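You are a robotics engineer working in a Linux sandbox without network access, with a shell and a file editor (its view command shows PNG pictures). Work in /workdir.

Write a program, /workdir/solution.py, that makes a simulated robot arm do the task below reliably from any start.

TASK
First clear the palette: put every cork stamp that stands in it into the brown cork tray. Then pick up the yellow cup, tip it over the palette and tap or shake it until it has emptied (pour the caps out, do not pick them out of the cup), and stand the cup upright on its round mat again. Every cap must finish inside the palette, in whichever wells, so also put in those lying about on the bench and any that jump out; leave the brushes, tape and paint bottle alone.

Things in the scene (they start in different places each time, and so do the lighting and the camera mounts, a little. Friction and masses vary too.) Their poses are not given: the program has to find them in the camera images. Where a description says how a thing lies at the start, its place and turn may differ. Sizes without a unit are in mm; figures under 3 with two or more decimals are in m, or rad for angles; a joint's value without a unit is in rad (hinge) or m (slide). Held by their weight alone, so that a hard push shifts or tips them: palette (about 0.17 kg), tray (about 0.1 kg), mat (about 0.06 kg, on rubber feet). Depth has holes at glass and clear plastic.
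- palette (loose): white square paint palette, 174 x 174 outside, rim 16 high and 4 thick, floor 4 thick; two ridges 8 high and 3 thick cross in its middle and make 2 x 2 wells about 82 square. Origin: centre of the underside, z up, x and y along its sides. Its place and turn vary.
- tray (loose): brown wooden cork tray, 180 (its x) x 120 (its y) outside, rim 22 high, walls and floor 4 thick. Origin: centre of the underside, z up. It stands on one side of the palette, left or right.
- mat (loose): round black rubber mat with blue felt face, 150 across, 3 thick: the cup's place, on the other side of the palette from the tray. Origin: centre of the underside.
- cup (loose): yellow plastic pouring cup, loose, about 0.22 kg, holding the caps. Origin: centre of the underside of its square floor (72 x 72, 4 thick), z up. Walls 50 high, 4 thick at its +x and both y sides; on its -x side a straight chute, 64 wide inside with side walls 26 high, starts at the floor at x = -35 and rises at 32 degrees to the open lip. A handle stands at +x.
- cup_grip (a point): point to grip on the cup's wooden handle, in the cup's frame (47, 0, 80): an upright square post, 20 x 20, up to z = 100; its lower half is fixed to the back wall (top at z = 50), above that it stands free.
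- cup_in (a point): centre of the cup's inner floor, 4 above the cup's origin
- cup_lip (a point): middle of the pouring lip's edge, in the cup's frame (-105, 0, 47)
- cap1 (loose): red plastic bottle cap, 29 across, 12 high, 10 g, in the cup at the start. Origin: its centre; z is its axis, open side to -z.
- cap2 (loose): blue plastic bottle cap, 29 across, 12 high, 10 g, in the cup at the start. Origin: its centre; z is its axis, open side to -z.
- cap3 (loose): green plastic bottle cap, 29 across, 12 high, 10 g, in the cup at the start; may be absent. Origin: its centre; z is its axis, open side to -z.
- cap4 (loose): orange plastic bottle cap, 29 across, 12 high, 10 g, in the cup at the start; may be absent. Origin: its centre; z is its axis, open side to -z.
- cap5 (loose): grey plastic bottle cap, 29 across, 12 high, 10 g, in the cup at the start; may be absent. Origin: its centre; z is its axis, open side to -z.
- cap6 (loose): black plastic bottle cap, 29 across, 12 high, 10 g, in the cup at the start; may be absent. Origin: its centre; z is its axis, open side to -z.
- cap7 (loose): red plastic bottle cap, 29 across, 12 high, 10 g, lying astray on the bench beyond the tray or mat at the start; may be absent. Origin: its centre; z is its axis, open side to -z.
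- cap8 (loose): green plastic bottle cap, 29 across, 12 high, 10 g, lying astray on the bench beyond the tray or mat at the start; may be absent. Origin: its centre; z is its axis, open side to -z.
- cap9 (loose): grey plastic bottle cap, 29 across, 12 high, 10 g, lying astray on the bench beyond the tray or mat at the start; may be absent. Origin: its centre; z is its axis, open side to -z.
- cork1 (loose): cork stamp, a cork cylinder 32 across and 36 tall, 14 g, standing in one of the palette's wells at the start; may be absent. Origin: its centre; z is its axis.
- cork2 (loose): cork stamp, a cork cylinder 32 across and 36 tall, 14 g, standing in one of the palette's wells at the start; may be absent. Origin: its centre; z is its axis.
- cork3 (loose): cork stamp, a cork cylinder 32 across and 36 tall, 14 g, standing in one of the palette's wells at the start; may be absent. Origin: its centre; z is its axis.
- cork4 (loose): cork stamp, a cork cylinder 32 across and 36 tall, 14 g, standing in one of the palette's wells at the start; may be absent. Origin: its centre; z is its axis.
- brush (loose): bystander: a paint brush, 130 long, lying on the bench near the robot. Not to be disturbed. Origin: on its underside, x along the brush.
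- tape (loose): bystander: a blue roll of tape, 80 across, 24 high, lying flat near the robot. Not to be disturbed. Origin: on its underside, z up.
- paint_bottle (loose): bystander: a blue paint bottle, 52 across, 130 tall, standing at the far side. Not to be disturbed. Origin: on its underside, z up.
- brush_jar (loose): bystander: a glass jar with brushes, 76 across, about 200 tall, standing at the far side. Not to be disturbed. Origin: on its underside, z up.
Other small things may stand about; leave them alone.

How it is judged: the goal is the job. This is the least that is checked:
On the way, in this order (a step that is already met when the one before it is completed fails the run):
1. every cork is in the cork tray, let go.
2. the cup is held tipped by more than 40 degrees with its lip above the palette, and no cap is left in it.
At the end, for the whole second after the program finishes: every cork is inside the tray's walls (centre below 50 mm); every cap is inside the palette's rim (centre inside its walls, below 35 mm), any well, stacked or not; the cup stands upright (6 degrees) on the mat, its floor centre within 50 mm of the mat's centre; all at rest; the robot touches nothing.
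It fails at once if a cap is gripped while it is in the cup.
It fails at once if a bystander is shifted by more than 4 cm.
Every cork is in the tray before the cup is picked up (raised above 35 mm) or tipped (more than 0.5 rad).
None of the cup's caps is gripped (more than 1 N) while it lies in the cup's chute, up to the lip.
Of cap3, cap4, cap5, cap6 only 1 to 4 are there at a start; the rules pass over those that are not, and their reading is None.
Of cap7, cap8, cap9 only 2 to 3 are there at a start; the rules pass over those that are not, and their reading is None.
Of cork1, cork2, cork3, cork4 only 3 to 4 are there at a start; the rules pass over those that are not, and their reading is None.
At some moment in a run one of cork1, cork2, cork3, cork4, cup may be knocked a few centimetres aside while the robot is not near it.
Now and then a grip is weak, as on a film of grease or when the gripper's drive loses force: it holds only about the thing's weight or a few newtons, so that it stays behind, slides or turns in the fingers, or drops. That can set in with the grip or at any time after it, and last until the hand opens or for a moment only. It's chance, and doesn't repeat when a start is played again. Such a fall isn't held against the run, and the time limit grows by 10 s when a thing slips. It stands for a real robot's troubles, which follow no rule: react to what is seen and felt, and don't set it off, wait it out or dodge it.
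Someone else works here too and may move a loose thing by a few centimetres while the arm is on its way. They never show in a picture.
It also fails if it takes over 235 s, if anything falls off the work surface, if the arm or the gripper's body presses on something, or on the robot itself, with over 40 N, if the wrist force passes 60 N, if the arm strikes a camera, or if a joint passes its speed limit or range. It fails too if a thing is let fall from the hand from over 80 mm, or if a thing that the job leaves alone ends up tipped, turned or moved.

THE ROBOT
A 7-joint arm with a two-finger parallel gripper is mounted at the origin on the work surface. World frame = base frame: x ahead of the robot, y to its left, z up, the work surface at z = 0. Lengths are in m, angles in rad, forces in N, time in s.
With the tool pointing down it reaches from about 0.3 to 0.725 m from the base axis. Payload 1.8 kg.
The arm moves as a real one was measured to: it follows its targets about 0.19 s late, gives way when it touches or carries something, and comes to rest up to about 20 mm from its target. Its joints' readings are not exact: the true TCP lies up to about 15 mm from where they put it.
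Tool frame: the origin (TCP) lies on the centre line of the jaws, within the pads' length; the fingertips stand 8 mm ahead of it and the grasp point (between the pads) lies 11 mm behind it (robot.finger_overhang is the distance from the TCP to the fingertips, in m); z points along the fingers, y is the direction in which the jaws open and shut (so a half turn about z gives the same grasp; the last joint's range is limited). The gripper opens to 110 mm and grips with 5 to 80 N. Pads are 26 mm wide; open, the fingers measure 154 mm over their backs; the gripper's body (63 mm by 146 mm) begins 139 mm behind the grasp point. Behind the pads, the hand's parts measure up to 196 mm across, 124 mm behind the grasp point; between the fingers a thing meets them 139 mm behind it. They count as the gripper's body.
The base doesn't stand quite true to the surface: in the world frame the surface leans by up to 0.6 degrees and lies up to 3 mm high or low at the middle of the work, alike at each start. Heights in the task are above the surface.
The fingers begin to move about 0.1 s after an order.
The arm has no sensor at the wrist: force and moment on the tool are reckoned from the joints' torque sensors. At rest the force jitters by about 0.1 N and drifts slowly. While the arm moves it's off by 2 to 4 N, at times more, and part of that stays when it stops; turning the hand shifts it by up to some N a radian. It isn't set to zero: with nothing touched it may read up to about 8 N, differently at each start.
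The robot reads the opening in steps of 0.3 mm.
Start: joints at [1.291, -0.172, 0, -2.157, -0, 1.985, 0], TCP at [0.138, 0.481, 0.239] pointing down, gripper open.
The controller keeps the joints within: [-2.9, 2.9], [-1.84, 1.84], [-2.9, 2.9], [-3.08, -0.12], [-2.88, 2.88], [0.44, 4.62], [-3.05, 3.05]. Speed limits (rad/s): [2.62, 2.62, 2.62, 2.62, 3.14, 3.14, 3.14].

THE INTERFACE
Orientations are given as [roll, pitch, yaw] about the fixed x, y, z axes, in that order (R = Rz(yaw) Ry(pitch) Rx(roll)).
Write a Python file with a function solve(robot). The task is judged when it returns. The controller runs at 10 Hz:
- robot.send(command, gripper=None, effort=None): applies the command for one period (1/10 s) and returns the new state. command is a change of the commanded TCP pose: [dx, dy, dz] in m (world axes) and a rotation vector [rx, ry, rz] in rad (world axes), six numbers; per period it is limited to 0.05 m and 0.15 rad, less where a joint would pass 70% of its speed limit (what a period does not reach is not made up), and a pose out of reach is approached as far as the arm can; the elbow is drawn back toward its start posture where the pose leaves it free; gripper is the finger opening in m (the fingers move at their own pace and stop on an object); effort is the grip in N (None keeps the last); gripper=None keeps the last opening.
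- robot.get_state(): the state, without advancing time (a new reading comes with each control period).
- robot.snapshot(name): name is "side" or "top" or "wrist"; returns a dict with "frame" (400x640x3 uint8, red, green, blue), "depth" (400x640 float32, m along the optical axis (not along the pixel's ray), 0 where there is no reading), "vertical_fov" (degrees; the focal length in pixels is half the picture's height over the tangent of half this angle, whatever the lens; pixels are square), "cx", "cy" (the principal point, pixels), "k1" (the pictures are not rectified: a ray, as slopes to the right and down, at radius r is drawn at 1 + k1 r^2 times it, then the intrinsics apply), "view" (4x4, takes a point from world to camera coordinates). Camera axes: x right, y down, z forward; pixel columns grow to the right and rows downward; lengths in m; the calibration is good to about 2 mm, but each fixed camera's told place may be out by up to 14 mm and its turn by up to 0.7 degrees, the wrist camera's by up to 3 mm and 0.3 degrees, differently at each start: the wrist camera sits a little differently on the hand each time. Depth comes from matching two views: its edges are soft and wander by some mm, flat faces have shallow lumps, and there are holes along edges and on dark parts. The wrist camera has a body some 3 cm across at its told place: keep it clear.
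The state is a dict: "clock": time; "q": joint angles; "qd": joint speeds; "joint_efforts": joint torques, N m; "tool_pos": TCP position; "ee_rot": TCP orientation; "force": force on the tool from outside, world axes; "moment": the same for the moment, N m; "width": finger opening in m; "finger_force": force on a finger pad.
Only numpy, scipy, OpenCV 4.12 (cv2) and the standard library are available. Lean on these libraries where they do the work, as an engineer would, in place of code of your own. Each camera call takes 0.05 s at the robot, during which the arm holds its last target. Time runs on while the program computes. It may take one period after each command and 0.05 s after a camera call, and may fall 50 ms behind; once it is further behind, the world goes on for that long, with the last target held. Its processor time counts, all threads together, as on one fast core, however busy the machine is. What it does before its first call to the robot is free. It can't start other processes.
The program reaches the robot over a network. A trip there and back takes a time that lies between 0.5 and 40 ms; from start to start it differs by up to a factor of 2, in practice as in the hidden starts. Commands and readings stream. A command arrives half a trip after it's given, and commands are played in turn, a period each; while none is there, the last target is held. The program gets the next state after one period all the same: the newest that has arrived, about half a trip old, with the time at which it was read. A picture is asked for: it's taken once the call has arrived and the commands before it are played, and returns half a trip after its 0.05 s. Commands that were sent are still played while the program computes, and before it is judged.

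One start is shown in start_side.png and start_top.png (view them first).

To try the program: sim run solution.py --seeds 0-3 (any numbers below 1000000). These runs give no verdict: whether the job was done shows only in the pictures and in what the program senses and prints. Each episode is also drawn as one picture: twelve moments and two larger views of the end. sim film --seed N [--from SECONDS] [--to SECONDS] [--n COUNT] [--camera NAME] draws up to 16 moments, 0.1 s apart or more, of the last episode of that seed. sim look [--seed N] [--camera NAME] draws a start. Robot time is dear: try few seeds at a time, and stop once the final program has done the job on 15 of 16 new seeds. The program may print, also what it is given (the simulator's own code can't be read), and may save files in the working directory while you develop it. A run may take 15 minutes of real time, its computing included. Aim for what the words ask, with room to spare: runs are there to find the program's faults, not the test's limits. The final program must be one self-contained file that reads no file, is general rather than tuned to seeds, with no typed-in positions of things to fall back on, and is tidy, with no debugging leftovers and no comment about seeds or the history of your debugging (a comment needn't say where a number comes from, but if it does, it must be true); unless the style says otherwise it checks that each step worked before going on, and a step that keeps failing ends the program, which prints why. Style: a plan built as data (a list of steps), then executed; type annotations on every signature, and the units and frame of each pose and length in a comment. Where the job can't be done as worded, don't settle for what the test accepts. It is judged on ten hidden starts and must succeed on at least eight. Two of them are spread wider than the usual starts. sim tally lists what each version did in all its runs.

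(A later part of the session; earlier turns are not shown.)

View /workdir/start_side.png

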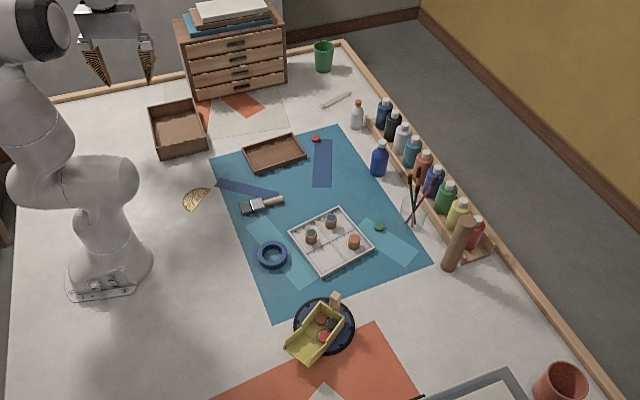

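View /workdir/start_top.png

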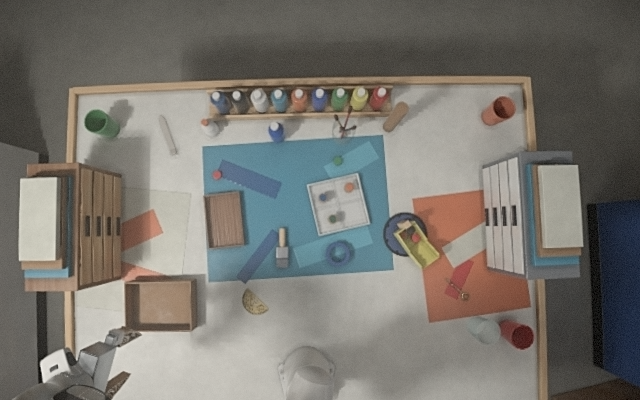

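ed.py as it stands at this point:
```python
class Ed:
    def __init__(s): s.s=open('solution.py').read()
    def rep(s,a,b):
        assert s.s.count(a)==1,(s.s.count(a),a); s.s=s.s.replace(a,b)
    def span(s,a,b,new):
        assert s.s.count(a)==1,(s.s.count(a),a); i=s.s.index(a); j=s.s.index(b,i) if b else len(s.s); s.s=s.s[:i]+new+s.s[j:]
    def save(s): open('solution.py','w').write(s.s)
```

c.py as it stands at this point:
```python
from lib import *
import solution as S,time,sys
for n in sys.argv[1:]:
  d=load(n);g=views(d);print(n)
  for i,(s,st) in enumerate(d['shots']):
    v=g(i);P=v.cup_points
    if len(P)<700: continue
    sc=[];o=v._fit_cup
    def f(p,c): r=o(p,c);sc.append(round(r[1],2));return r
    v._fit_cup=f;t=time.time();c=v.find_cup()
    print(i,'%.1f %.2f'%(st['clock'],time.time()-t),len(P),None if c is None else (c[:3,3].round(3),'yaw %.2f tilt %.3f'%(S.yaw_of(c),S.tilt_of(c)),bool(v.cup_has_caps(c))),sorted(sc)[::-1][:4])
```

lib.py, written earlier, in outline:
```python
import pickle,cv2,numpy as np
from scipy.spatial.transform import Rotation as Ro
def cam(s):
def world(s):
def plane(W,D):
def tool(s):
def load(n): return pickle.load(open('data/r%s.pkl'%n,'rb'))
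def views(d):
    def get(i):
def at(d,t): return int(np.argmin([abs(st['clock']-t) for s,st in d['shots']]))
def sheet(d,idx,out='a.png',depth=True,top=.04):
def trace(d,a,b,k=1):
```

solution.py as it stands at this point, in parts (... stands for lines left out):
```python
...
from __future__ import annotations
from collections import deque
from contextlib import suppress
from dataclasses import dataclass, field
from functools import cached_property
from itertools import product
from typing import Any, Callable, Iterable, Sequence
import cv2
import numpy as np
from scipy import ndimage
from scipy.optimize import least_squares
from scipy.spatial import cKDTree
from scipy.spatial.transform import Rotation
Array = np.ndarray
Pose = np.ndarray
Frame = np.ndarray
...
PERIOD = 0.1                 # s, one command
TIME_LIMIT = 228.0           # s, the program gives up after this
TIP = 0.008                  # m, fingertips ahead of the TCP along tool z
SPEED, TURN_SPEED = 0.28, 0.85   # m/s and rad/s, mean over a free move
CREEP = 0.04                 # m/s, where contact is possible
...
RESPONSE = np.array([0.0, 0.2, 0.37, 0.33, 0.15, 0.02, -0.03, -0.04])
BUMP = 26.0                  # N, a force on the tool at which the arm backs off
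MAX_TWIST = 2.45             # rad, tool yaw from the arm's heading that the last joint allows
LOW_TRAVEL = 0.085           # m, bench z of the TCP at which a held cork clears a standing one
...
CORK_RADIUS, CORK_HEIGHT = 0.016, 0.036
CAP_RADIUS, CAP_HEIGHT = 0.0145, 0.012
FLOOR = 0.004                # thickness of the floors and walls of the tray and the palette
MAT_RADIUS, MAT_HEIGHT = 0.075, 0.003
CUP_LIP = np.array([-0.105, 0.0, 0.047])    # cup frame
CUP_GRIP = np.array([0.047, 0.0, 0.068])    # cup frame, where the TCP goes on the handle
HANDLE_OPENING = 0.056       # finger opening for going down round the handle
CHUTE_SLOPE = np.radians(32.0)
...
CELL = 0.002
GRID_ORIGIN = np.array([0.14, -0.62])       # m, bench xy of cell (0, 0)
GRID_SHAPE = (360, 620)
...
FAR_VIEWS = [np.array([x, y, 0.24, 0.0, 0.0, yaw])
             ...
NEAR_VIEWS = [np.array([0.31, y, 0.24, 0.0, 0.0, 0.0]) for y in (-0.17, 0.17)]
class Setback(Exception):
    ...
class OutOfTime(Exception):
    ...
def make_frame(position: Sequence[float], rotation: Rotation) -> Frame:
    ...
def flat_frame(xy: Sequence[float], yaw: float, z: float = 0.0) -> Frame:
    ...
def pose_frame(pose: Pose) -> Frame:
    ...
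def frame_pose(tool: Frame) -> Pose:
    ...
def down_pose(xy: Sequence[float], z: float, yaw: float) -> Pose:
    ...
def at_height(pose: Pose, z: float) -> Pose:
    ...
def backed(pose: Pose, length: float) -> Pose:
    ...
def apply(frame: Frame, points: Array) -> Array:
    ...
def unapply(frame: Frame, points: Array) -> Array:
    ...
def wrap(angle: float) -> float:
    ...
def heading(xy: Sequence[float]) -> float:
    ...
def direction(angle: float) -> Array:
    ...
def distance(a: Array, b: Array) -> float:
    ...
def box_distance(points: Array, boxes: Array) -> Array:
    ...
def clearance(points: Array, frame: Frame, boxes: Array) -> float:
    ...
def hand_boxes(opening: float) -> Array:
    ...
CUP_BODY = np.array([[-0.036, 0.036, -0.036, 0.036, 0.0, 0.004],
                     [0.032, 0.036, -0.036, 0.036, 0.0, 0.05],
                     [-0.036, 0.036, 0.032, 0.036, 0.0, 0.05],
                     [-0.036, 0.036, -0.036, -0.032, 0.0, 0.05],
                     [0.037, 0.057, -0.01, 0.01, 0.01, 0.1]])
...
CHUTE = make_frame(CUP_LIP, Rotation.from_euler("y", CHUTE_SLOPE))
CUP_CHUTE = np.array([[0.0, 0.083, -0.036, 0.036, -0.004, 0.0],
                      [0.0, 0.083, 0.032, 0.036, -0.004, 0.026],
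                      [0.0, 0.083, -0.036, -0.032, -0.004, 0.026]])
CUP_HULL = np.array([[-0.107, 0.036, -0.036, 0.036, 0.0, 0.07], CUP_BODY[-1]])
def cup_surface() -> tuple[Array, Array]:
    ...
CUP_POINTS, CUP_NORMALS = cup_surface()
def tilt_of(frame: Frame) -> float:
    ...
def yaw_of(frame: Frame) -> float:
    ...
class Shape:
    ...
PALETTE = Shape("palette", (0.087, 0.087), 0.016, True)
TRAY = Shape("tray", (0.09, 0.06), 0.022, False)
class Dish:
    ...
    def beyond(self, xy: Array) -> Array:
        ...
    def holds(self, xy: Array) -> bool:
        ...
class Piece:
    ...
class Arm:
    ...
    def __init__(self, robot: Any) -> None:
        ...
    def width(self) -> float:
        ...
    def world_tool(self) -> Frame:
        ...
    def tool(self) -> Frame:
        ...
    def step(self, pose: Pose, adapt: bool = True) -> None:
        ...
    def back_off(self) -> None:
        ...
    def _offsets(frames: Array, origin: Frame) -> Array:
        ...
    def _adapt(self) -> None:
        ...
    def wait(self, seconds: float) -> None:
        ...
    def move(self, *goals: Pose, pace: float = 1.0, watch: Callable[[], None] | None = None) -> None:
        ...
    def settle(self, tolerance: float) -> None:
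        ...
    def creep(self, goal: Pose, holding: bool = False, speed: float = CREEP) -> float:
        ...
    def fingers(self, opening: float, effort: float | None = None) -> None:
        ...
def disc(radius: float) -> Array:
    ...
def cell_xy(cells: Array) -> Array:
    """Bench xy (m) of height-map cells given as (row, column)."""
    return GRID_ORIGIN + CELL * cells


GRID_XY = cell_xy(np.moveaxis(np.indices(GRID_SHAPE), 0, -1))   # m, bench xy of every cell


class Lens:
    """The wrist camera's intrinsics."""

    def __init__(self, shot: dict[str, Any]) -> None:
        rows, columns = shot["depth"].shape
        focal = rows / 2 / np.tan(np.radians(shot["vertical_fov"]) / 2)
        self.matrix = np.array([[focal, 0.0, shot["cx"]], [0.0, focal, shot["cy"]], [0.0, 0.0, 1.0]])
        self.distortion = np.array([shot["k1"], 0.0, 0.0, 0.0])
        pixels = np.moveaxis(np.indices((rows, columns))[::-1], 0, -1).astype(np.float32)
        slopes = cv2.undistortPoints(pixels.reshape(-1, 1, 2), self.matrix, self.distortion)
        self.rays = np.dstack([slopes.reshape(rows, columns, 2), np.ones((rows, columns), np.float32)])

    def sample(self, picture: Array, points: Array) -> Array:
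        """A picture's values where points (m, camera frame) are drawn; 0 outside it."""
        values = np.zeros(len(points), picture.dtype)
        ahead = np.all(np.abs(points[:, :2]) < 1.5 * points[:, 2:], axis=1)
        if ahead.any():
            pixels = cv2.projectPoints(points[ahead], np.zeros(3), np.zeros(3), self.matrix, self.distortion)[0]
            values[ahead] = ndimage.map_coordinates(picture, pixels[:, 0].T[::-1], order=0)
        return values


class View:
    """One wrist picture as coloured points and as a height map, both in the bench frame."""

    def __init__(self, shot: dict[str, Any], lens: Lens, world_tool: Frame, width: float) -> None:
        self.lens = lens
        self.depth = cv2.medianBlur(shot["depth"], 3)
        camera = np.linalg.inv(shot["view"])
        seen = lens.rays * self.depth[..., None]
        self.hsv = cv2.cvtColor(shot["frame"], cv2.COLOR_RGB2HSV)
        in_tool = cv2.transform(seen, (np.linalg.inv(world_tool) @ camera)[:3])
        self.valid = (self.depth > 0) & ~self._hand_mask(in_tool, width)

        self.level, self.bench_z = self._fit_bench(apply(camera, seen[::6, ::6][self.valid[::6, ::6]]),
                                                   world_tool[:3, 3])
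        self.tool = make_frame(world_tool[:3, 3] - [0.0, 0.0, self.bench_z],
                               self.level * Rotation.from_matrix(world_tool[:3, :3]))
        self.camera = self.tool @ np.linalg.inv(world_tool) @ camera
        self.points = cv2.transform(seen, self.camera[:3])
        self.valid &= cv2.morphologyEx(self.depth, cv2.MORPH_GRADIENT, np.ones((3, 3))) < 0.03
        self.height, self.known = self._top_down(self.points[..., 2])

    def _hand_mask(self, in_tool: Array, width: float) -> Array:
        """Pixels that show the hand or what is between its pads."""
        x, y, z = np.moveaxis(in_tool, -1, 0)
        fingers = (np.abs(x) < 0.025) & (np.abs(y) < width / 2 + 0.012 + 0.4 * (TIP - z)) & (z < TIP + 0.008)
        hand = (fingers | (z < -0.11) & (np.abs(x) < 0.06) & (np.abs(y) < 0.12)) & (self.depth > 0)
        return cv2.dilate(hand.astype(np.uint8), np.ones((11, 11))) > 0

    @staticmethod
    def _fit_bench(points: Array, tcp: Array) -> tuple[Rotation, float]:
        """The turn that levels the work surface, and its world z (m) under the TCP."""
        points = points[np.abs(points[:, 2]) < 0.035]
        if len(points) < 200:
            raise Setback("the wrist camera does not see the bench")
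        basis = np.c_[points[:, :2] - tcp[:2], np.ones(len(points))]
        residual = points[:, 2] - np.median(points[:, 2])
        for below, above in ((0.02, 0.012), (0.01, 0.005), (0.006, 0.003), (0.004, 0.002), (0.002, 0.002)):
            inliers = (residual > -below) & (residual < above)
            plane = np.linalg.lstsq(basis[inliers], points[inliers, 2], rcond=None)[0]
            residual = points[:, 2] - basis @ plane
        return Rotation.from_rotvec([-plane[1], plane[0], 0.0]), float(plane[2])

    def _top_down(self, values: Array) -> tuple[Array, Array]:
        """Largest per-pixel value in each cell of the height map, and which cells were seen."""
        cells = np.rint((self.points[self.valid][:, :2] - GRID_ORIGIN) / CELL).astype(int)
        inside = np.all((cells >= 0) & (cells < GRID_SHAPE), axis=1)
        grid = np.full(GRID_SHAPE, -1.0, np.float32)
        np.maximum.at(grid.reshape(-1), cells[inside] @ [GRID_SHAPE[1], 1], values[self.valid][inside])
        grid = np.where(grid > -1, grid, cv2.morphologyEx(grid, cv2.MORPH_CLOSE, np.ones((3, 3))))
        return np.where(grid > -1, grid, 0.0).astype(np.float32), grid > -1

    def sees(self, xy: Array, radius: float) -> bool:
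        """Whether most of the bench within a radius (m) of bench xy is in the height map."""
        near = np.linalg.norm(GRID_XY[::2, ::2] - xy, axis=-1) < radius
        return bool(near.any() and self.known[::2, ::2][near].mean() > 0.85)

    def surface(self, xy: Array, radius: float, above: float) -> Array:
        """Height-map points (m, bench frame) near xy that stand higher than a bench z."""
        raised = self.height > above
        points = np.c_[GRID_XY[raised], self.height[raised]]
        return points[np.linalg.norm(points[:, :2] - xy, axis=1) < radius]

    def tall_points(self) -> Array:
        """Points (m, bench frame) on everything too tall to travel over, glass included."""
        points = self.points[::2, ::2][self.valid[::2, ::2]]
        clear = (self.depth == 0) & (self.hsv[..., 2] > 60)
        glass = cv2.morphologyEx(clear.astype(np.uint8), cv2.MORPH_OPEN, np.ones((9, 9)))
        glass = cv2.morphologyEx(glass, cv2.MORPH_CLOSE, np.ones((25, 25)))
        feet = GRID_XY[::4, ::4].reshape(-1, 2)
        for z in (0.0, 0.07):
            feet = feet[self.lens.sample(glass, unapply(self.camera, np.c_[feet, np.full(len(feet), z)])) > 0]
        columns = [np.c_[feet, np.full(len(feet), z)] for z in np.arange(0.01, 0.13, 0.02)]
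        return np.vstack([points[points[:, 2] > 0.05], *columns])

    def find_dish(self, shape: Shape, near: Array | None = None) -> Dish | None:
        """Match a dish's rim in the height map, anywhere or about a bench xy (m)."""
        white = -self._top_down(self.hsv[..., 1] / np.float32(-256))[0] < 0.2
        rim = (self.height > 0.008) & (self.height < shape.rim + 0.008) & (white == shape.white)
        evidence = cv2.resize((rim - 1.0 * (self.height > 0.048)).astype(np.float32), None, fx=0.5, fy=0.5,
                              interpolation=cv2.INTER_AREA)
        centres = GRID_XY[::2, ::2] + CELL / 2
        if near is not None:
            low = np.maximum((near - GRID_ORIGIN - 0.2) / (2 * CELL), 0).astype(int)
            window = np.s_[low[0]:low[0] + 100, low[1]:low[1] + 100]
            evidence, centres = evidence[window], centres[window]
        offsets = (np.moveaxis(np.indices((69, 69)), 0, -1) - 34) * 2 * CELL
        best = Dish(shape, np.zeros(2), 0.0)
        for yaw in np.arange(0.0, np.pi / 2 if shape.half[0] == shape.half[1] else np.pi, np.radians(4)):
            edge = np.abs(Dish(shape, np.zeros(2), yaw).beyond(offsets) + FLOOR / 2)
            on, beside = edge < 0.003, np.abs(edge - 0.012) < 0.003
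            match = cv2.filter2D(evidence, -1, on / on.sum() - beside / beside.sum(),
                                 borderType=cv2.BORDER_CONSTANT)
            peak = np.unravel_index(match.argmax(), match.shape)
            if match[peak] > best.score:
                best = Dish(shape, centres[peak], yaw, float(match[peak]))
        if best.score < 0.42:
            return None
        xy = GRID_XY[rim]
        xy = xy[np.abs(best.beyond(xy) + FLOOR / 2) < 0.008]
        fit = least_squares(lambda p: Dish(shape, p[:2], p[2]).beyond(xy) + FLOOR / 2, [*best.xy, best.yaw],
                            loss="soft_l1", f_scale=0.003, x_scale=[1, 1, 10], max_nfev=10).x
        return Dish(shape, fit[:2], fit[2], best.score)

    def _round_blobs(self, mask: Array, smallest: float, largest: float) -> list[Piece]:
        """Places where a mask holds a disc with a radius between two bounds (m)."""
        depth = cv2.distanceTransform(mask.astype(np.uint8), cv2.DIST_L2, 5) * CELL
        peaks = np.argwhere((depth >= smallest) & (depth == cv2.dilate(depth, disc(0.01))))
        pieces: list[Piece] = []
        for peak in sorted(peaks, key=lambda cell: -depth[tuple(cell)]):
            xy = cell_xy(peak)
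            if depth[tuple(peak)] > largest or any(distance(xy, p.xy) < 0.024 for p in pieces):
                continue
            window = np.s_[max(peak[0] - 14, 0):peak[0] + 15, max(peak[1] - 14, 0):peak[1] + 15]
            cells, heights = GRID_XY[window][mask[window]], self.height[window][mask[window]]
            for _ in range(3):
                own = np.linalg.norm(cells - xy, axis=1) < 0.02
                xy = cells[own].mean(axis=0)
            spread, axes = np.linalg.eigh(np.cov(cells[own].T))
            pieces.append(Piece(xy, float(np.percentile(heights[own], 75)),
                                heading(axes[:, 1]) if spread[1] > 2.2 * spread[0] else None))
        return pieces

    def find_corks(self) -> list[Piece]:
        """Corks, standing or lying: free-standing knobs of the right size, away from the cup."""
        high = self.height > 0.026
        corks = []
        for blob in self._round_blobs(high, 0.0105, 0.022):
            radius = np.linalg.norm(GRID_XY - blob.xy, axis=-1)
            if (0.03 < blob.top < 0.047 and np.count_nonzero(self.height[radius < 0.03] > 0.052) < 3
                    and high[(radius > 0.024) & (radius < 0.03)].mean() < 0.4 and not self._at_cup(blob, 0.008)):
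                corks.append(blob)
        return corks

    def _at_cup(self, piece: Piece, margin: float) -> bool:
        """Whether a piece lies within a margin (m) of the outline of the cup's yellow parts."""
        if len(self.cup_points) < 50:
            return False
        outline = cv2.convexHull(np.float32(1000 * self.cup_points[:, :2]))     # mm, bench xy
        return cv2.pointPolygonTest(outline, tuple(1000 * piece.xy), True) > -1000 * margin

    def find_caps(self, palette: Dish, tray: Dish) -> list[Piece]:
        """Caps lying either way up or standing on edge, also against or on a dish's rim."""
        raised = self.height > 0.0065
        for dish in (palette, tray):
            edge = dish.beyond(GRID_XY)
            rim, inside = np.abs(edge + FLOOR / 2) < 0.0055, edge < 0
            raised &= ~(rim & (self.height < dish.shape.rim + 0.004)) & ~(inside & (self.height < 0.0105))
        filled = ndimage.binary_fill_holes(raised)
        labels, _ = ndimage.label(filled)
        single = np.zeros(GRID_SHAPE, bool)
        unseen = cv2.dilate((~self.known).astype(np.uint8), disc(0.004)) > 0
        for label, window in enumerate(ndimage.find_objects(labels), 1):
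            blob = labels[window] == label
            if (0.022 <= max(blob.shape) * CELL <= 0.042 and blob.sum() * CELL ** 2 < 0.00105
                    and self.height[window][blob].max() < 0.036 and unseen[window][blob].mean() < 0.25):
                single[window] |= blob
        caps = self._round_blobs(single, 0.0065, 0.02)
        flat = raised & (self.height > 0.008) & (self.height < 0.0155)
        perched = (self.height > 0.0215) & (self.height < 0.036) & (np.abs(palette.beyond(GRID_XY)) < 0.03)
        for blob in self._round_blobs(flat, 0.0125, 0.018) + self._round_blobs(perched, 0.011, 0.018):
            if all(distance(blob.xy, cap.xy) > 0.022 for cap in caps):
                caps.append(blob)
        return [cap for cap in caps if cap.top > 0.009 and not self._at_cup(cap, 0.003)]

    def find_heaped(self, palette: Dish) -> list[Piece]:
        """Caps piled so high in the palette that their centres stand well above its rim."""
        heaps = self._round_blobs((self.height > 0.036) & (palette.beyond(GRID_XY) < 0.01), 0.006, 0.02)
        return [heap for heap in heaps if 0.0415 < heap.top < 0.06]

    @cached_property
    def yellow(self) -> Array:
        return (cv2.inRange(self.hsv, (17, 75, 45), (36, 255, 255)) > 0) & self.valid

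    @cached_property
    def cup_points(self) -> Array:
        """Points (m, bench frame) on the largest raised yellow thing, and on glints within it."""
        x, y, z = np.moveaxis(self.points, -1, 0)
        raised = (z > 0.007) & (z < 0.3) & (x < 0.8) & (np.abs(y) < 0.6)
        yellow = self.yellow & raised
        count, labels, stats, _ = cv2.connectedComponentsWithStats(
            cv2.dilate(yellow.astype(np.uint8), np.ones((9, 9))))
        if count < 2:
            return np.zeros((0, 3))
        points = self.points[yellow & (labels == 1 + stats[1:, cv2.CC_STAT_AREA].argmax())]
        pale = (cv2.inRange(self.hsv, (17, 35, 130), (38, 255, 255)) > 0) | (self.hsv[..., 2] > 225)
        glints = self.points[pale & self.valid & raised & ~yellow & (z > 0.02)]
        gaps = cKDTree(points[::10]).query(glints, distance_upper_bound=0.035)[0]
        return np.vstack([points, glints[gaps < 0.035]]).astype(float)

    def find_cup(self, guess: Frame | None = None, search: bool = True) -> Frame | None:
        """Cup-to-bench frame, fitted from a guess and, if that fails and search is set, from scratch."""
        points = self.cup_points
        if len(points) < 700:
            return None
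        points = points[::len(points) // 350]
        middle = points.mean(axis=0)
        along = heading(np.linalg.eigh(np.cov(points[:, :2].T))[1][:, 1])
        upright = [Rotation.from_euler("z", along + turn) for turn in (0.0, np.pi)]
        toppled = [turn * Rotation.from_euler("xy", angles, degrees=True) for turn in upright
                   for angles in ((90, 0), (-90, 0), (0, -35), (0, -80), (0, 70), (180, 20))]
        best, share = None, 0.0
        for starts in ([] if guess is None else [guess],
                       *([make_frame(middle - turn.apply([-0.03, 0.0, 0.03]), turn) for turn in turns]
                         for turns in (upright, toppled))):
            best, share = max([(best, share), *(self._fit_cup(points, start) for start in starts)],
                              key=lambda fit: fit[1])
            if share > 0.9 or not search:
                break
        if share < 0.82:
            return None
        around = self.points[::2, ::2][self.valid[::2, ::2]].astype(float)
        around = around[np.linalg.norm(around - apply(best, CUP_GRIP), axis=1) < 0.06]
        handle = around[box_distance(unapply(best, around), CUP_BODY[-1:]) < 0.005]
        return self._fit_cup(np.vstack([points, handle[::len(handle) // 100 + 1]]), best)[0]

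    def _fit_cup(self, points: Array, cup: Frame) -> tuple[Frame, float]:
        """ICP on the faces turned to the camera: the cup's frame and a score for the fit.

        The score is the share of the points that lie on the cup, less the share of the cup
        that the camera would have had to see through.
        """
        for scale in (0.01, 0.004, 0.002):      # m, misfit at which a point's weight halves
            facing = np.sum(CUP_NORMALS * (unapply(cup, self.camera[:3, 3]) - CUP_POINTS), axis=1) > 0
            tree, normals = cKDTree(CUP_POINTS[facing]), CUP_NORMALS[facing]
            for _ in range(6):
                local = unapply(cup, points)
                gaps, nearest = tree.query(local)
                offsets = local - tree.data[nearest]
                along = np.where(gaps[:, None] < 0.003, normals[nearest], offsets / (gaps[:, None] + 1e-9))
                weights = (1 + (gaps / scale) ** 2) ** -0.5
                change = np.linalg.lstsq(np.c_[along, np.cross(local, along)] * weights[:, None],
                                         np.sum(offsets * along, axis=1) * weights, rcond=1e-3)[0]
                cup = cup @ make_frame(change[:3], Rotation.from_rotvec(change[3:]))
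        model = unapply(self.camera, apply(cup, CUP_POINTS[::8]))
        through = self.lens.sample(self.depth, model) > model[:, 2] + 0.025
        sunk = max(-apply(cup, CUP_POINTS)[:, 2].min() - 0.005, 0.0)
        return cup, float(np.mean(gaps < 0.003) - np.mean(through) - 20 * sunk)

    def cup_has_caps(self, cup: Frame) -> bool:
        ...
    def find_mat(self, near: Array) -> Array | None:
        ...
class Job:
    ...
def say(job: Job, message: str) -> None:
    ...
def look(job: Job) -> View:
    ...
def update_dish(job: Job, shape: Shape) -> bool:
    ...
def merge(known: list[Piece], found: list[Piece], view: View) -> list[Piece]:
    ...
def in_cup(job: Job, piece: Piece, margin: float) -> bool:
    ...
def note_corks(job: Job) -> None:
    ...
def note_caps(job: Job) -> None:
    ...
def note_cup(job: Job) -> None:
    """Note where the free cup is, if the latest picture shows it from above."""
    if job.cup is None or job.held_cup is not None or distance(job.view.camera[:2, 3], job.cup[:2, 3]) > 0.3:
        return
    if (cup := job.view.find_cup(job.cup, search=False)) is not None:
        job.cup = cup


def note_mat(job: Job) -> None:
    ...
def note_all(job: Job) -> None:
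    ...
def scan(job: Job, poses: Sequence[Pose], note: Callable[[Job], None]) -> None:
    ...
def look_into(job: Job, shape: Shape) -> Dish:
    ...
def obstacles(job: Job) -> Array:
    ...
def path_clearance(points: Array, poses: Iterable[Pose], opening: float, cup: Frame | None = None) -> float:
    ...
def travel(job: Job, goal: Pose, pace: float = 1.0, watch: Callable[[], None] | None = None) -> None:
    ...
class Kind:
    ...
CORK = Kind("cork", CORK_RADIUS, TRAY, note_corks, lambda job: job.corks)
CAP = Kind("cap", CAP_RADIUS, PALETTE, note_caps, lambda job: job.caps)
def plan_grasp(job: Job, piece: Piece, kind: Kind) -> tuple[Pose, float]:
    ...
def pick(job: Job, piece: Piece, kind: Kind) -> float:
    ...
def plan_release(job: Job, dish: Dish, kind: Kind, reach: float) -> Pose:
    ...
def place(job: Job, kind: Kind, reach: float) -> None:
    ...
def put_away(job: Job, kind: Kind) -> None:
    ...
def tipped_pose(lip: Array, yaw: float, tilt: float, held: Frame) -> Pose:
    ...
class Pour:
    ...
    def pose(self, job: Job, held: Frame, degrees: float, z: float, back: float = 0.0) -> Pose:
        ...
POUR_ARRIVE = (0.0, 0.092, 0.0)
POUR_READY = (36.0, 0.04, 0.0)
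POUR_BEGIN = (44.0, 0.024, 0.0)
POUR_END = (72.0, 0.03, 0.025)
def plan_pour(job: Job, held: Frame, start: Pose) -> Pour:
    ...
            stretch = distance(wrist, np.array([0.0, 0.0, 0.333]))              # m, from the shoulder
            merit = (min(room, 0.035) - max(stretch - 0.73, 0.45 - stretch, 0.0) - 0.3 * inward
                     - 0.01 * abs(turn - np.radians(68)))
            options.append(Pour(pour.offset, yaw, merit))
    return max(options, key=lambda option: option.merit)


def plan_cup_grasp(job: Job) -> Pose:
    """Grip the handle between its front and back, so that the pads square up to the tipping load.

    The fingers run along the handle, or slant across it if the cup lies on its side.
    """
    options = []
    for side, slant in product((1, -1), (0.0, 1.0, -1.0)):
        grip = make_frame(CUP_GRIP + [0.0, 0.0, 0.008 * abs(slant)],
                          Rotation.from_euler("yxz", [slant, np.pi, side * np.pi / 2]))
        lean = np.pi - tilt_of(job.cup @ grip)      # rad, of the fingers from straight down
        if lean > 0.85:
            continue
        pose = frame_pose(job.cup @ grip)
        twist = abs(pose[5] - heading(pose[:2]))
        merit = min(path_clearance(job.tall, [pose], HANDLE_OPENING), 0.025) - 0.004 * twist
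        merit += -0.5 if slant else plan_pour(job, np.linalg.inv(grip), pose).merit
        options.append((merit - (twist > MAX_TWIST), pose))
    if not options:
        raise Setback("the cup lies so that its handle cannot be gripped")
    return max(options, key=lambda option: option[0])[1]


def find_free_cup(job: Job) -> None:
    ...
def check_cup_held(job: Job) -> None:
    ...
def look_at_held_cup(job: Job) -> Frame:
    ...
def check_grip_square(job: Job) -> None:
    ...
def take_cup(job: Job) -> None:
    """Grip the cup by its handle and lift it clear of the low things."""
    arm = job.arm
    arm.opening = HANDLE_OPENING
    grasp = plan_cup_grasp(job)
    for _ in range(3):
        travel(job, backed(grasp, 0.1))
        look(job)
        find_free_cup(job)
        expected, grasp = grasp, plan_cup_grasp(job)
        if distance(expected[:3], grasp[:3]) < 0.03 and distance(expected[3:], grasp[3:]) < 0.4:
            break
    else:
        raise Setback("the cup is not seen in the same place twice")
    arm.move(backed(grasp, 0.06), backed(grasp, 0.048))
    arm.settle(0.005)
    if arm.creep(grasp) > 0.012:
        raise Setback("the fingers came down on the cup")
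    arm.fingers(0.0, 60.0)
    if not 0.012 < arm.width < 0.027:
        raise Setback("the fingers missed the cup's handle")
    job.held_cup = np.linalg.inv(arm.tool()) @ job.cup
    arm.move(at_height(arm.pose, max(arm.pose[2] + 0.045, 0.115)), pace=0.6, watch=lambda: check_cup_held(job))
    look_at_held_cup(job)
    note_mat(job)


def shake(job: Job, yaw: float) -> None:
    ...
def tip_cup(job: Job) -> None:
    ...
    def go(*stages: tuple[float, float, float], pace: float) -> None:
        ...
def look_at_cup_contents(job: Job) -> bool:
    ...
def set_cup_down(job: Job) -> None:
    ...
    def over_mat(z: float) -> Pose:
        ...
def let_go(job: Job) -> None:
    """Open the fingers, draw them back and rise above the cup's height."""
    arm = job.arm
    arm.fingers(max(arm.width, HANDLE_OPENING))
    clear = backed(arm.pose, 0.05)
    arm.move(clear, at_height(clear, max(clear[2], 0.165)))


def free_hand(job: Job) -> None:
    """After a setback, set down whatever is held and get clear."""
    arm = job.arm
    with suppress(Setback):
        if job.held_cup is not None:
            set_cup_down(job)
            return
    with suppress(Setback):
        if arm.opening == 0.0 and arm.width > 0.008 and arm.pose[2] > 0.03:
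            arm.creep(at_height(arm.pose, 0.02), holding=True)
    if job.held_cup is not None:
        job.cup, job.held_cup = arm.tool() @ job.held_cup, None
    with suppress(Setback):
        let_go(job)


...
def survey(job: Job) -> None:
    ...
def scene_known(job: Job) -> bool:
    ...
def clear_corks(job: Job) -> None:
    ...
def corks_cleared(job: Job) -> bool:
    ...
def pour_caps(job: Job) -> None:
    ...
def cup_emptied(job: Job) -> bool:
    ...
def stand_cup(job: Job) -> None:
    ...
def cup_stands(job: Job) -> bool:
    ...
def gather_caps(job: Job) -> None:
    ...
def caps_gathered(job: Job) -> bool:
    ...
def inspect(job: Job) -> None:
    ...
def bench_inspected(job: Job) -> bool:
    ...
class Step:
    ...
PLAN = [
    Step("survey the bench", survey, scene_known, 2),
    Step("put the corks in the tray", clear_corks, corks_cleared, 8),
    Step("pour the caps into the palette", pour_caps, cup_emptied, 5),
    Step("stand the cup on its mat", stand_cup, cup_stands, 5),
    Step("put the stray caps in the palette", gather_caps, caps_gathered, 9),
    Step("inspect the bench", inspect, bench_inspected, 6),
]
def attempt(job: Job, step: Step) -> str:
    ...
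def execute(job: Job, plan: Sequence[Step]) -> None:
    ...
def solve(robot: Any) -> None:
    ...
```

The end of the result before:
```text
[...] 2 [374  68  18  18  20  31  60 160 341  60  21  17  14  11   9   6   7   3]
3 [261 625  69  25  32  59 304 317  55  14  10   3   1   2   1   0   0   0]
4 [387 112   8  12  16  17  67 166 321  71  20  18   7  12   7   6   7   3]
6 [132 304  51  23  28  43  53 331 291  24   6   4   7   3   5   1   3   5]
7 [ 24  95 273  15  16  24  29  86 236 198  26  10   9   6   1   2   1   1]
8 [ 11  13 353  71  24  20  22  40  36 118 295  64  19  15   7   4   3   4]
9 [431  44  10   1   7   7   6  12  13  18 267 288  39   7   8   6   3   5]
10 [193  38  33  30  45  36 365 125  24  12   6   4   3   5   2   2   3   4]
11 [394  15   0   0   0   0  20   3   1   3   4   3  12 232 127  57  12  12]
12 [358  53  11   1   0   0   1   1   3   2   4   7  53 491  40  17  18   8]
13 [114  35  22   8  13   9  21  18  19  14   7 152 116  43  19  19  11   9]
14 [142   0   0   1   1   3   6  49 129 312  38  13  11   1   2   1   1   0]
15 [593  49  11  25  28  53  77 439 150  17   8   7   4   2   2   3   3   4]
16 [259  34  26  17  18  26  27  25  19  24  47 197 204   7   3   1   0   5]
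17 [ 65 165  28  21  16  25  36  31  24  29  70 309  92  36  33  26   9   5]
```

```bash
cd /workdir; python3 - <<'E'
from ed import Ed
e=Ed()
e.span("    @cached_property\n    def yellow","        count, labels",'''    @cached_property
    def raised(self) -> Array:
        """Pixels on things that stand on the bench or are held over it."""
        x, y, z = np.moveaxis(self.points, -1, 0)
        return self.valid & (z > 0.007) & (z < 0.26) & (x < 0.8) & (np.abs(y) < 0.55)

    @cached_property
    def yellow(self) -> Array:
        """Raised pixels of the cup's hue, which shifts with the light but stays above that of wood."""
        hue = self.hsv[..., 0]
        warm = self.raised & (cv2.inRange(self.hsv, (17, 75, 45), (36, 255, 255)) > 0)
        commonest = 19 + int(np.bincount(hue[warm], minlength=37)[19:].argmax())
        return warm & (hue >= commonest - 4)

    @cached_property
    def cup_points(self) -> Array:
        """Points (m, bench frame) on the largest raised yellow thing, and on glints within it."""
        yellow = self.yellow
''')
e.rep("pale & self.valid & raised & ~yellow & (z > 0.02)]","pale & self.raised & ~yellow & (self.points[..., 2] > 0.02)]")
e.rep("(17, 35, 130)","(18, 35, 130)")
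e.rep('''search: bool = True) -> Frame | None:
        """Cup-to-bench frame, fitted from a guess and, if that fails and search is set, from scratch."""''','''any_way_up: bool = True) -> Frame | None:
        """Cup-to-bench frame, fitted from a guess, failing that from upright, failing that any way up."""''')
e.rep("(0, 70), (180, 20))]","(0, 70), (180, 20)) if any_way_up]")
e.rep("if share > 0.9 or not search:","if share > 0.86:")
e.rep("if share < 0.82:","if share < 0.78:")
e.rep("search=False","any_way_up=False")
e.rep("> 0.3:\n        return\n    if (cup","> 0.35:\n        return\n    if (cup")
e.rep("would have had to see through.\n","would have had to see through. It drops for a cup that is mostly out of\n        sight or sunk into the bench.\n")
e.rep("        return cup, float(np.mean(gaps < 0.003) - np.mean(through) - 20 * sunk)","""        unseen = max(0.6 - self.lens.sample(self.valid.view(np.uint8), model).mean(), 0.0)
        return cup, float(np.mean(gaps < 0.003) - np.mean(through) - 20 * sunk - unseen)""")
e.s=e.s.replace("best, share = ","best, score = ").replace("(best, share)","(best, score)").replace("if share > 0.86","if score > 0.86").replace("if share < 0.78","if score < 0.78")
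e.rep("def plan_cup_grasp(job: Job) -> Pose:","def plan_cup_grasp(job: Job, before: Pose | None = None) -> Pose:")
e.rep("if the cup lies on its side.\n","if the cup lies on its side.\n    A grasp that was planned before is kept to where there is little to choose.\n")
e.rep("        options.append((merit - (twist","        if before is not None:\n            merit -= 0.02 * abs(pose[5] - before[5])\n        options.append((merit - (twist")
e.rep("expected, grasp = grasp, plan_cup_grasp(job)","expected, grasp = grasp, plan_cup_grasp(job, grasp)")
e.rep("travel(job, backed(grasp, 0.1))","travel(job, backed(grasp, 0.1) - np.r_[0.02 * direction(grasp[5]), np.zeros(4)])")
e.span("    clear = backed(arm.pose, 0.05)","def free_hand",'''    if arm.pose[2] < 0.16:
        clear = backed(arm.pose, 0.05)
        arm.move(clear, at_height(clear, max(clear[2], 0.165)))


''')
e.save()
E
python3 c.py 21269561 21269510 21269768 | cut -c1-150 | awk '/None/|| NF<2 || !/tilt 0.0/'; python3 -c "
from lib import *
d=load('21269768');g=views(d);I=[]
for i in (2,8):
  v=g(i);im=d['shots'][i][0]['frame'][...,::-1].copy();im[v.yellow]=(255,0,255);I.append(im)
cv2.imwrite('a.png',np.hstack(I))"
```

View /workdir/a.png

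```text
21269561
4 8.0 0.17 1992 None [0.59, 0.49, 0.44, 0.44]
15 55.1 0.03 8020 (array([0.547, 0.106, 0.063]), 'yaw 1.17 tilt 0.627', True) [0.92, 0.91, 0.67]
16 61.7 0.19 10516 (array([0.544, 0.1  , 0.138]), 'yaw 1.26 tilt 1.343', False) [0.95, 0.95, 0.94, 0.69]
20 79.4 0.17 1599 (array([0.532, 0.407, 0.002]), 'yaw 0.82 tilt 0.195', False) [0.82, 0.8, 0.57, 0.38]
22 90.2 0.17 981 None [0.51, 0.49, 0.48, 0.41]
21269510
20 62.7 0.04 8143 (array([ 0.569, -0.203,  0.057]), 'yaw -1.29 tilt 0.603', True) [0.9, 0.9, 0.56]
21 69.2 0.20 10728 None [0.63, 0.62, 0.59, 0.31]
27 90.7 0.16 2619 None [0.69, 0.48, 0.48, 0.43]
34 119.1 0.20 2236 None [0.72, 0.72, 0.67, 0.52]
21269768
2 3.9 0.19 2820 None [0.47, 0.19, 0.13, 0.12]
3 5.5 0.19 981 None [0.42, 0.41, 0.41, 0.41]
6 18.4 0.19 2762 None [0.74, 0.67, 0.24, 0.23]
8 28.6 0.18 4590 None [0.34, 0.32, 0.22, 0.21]
```

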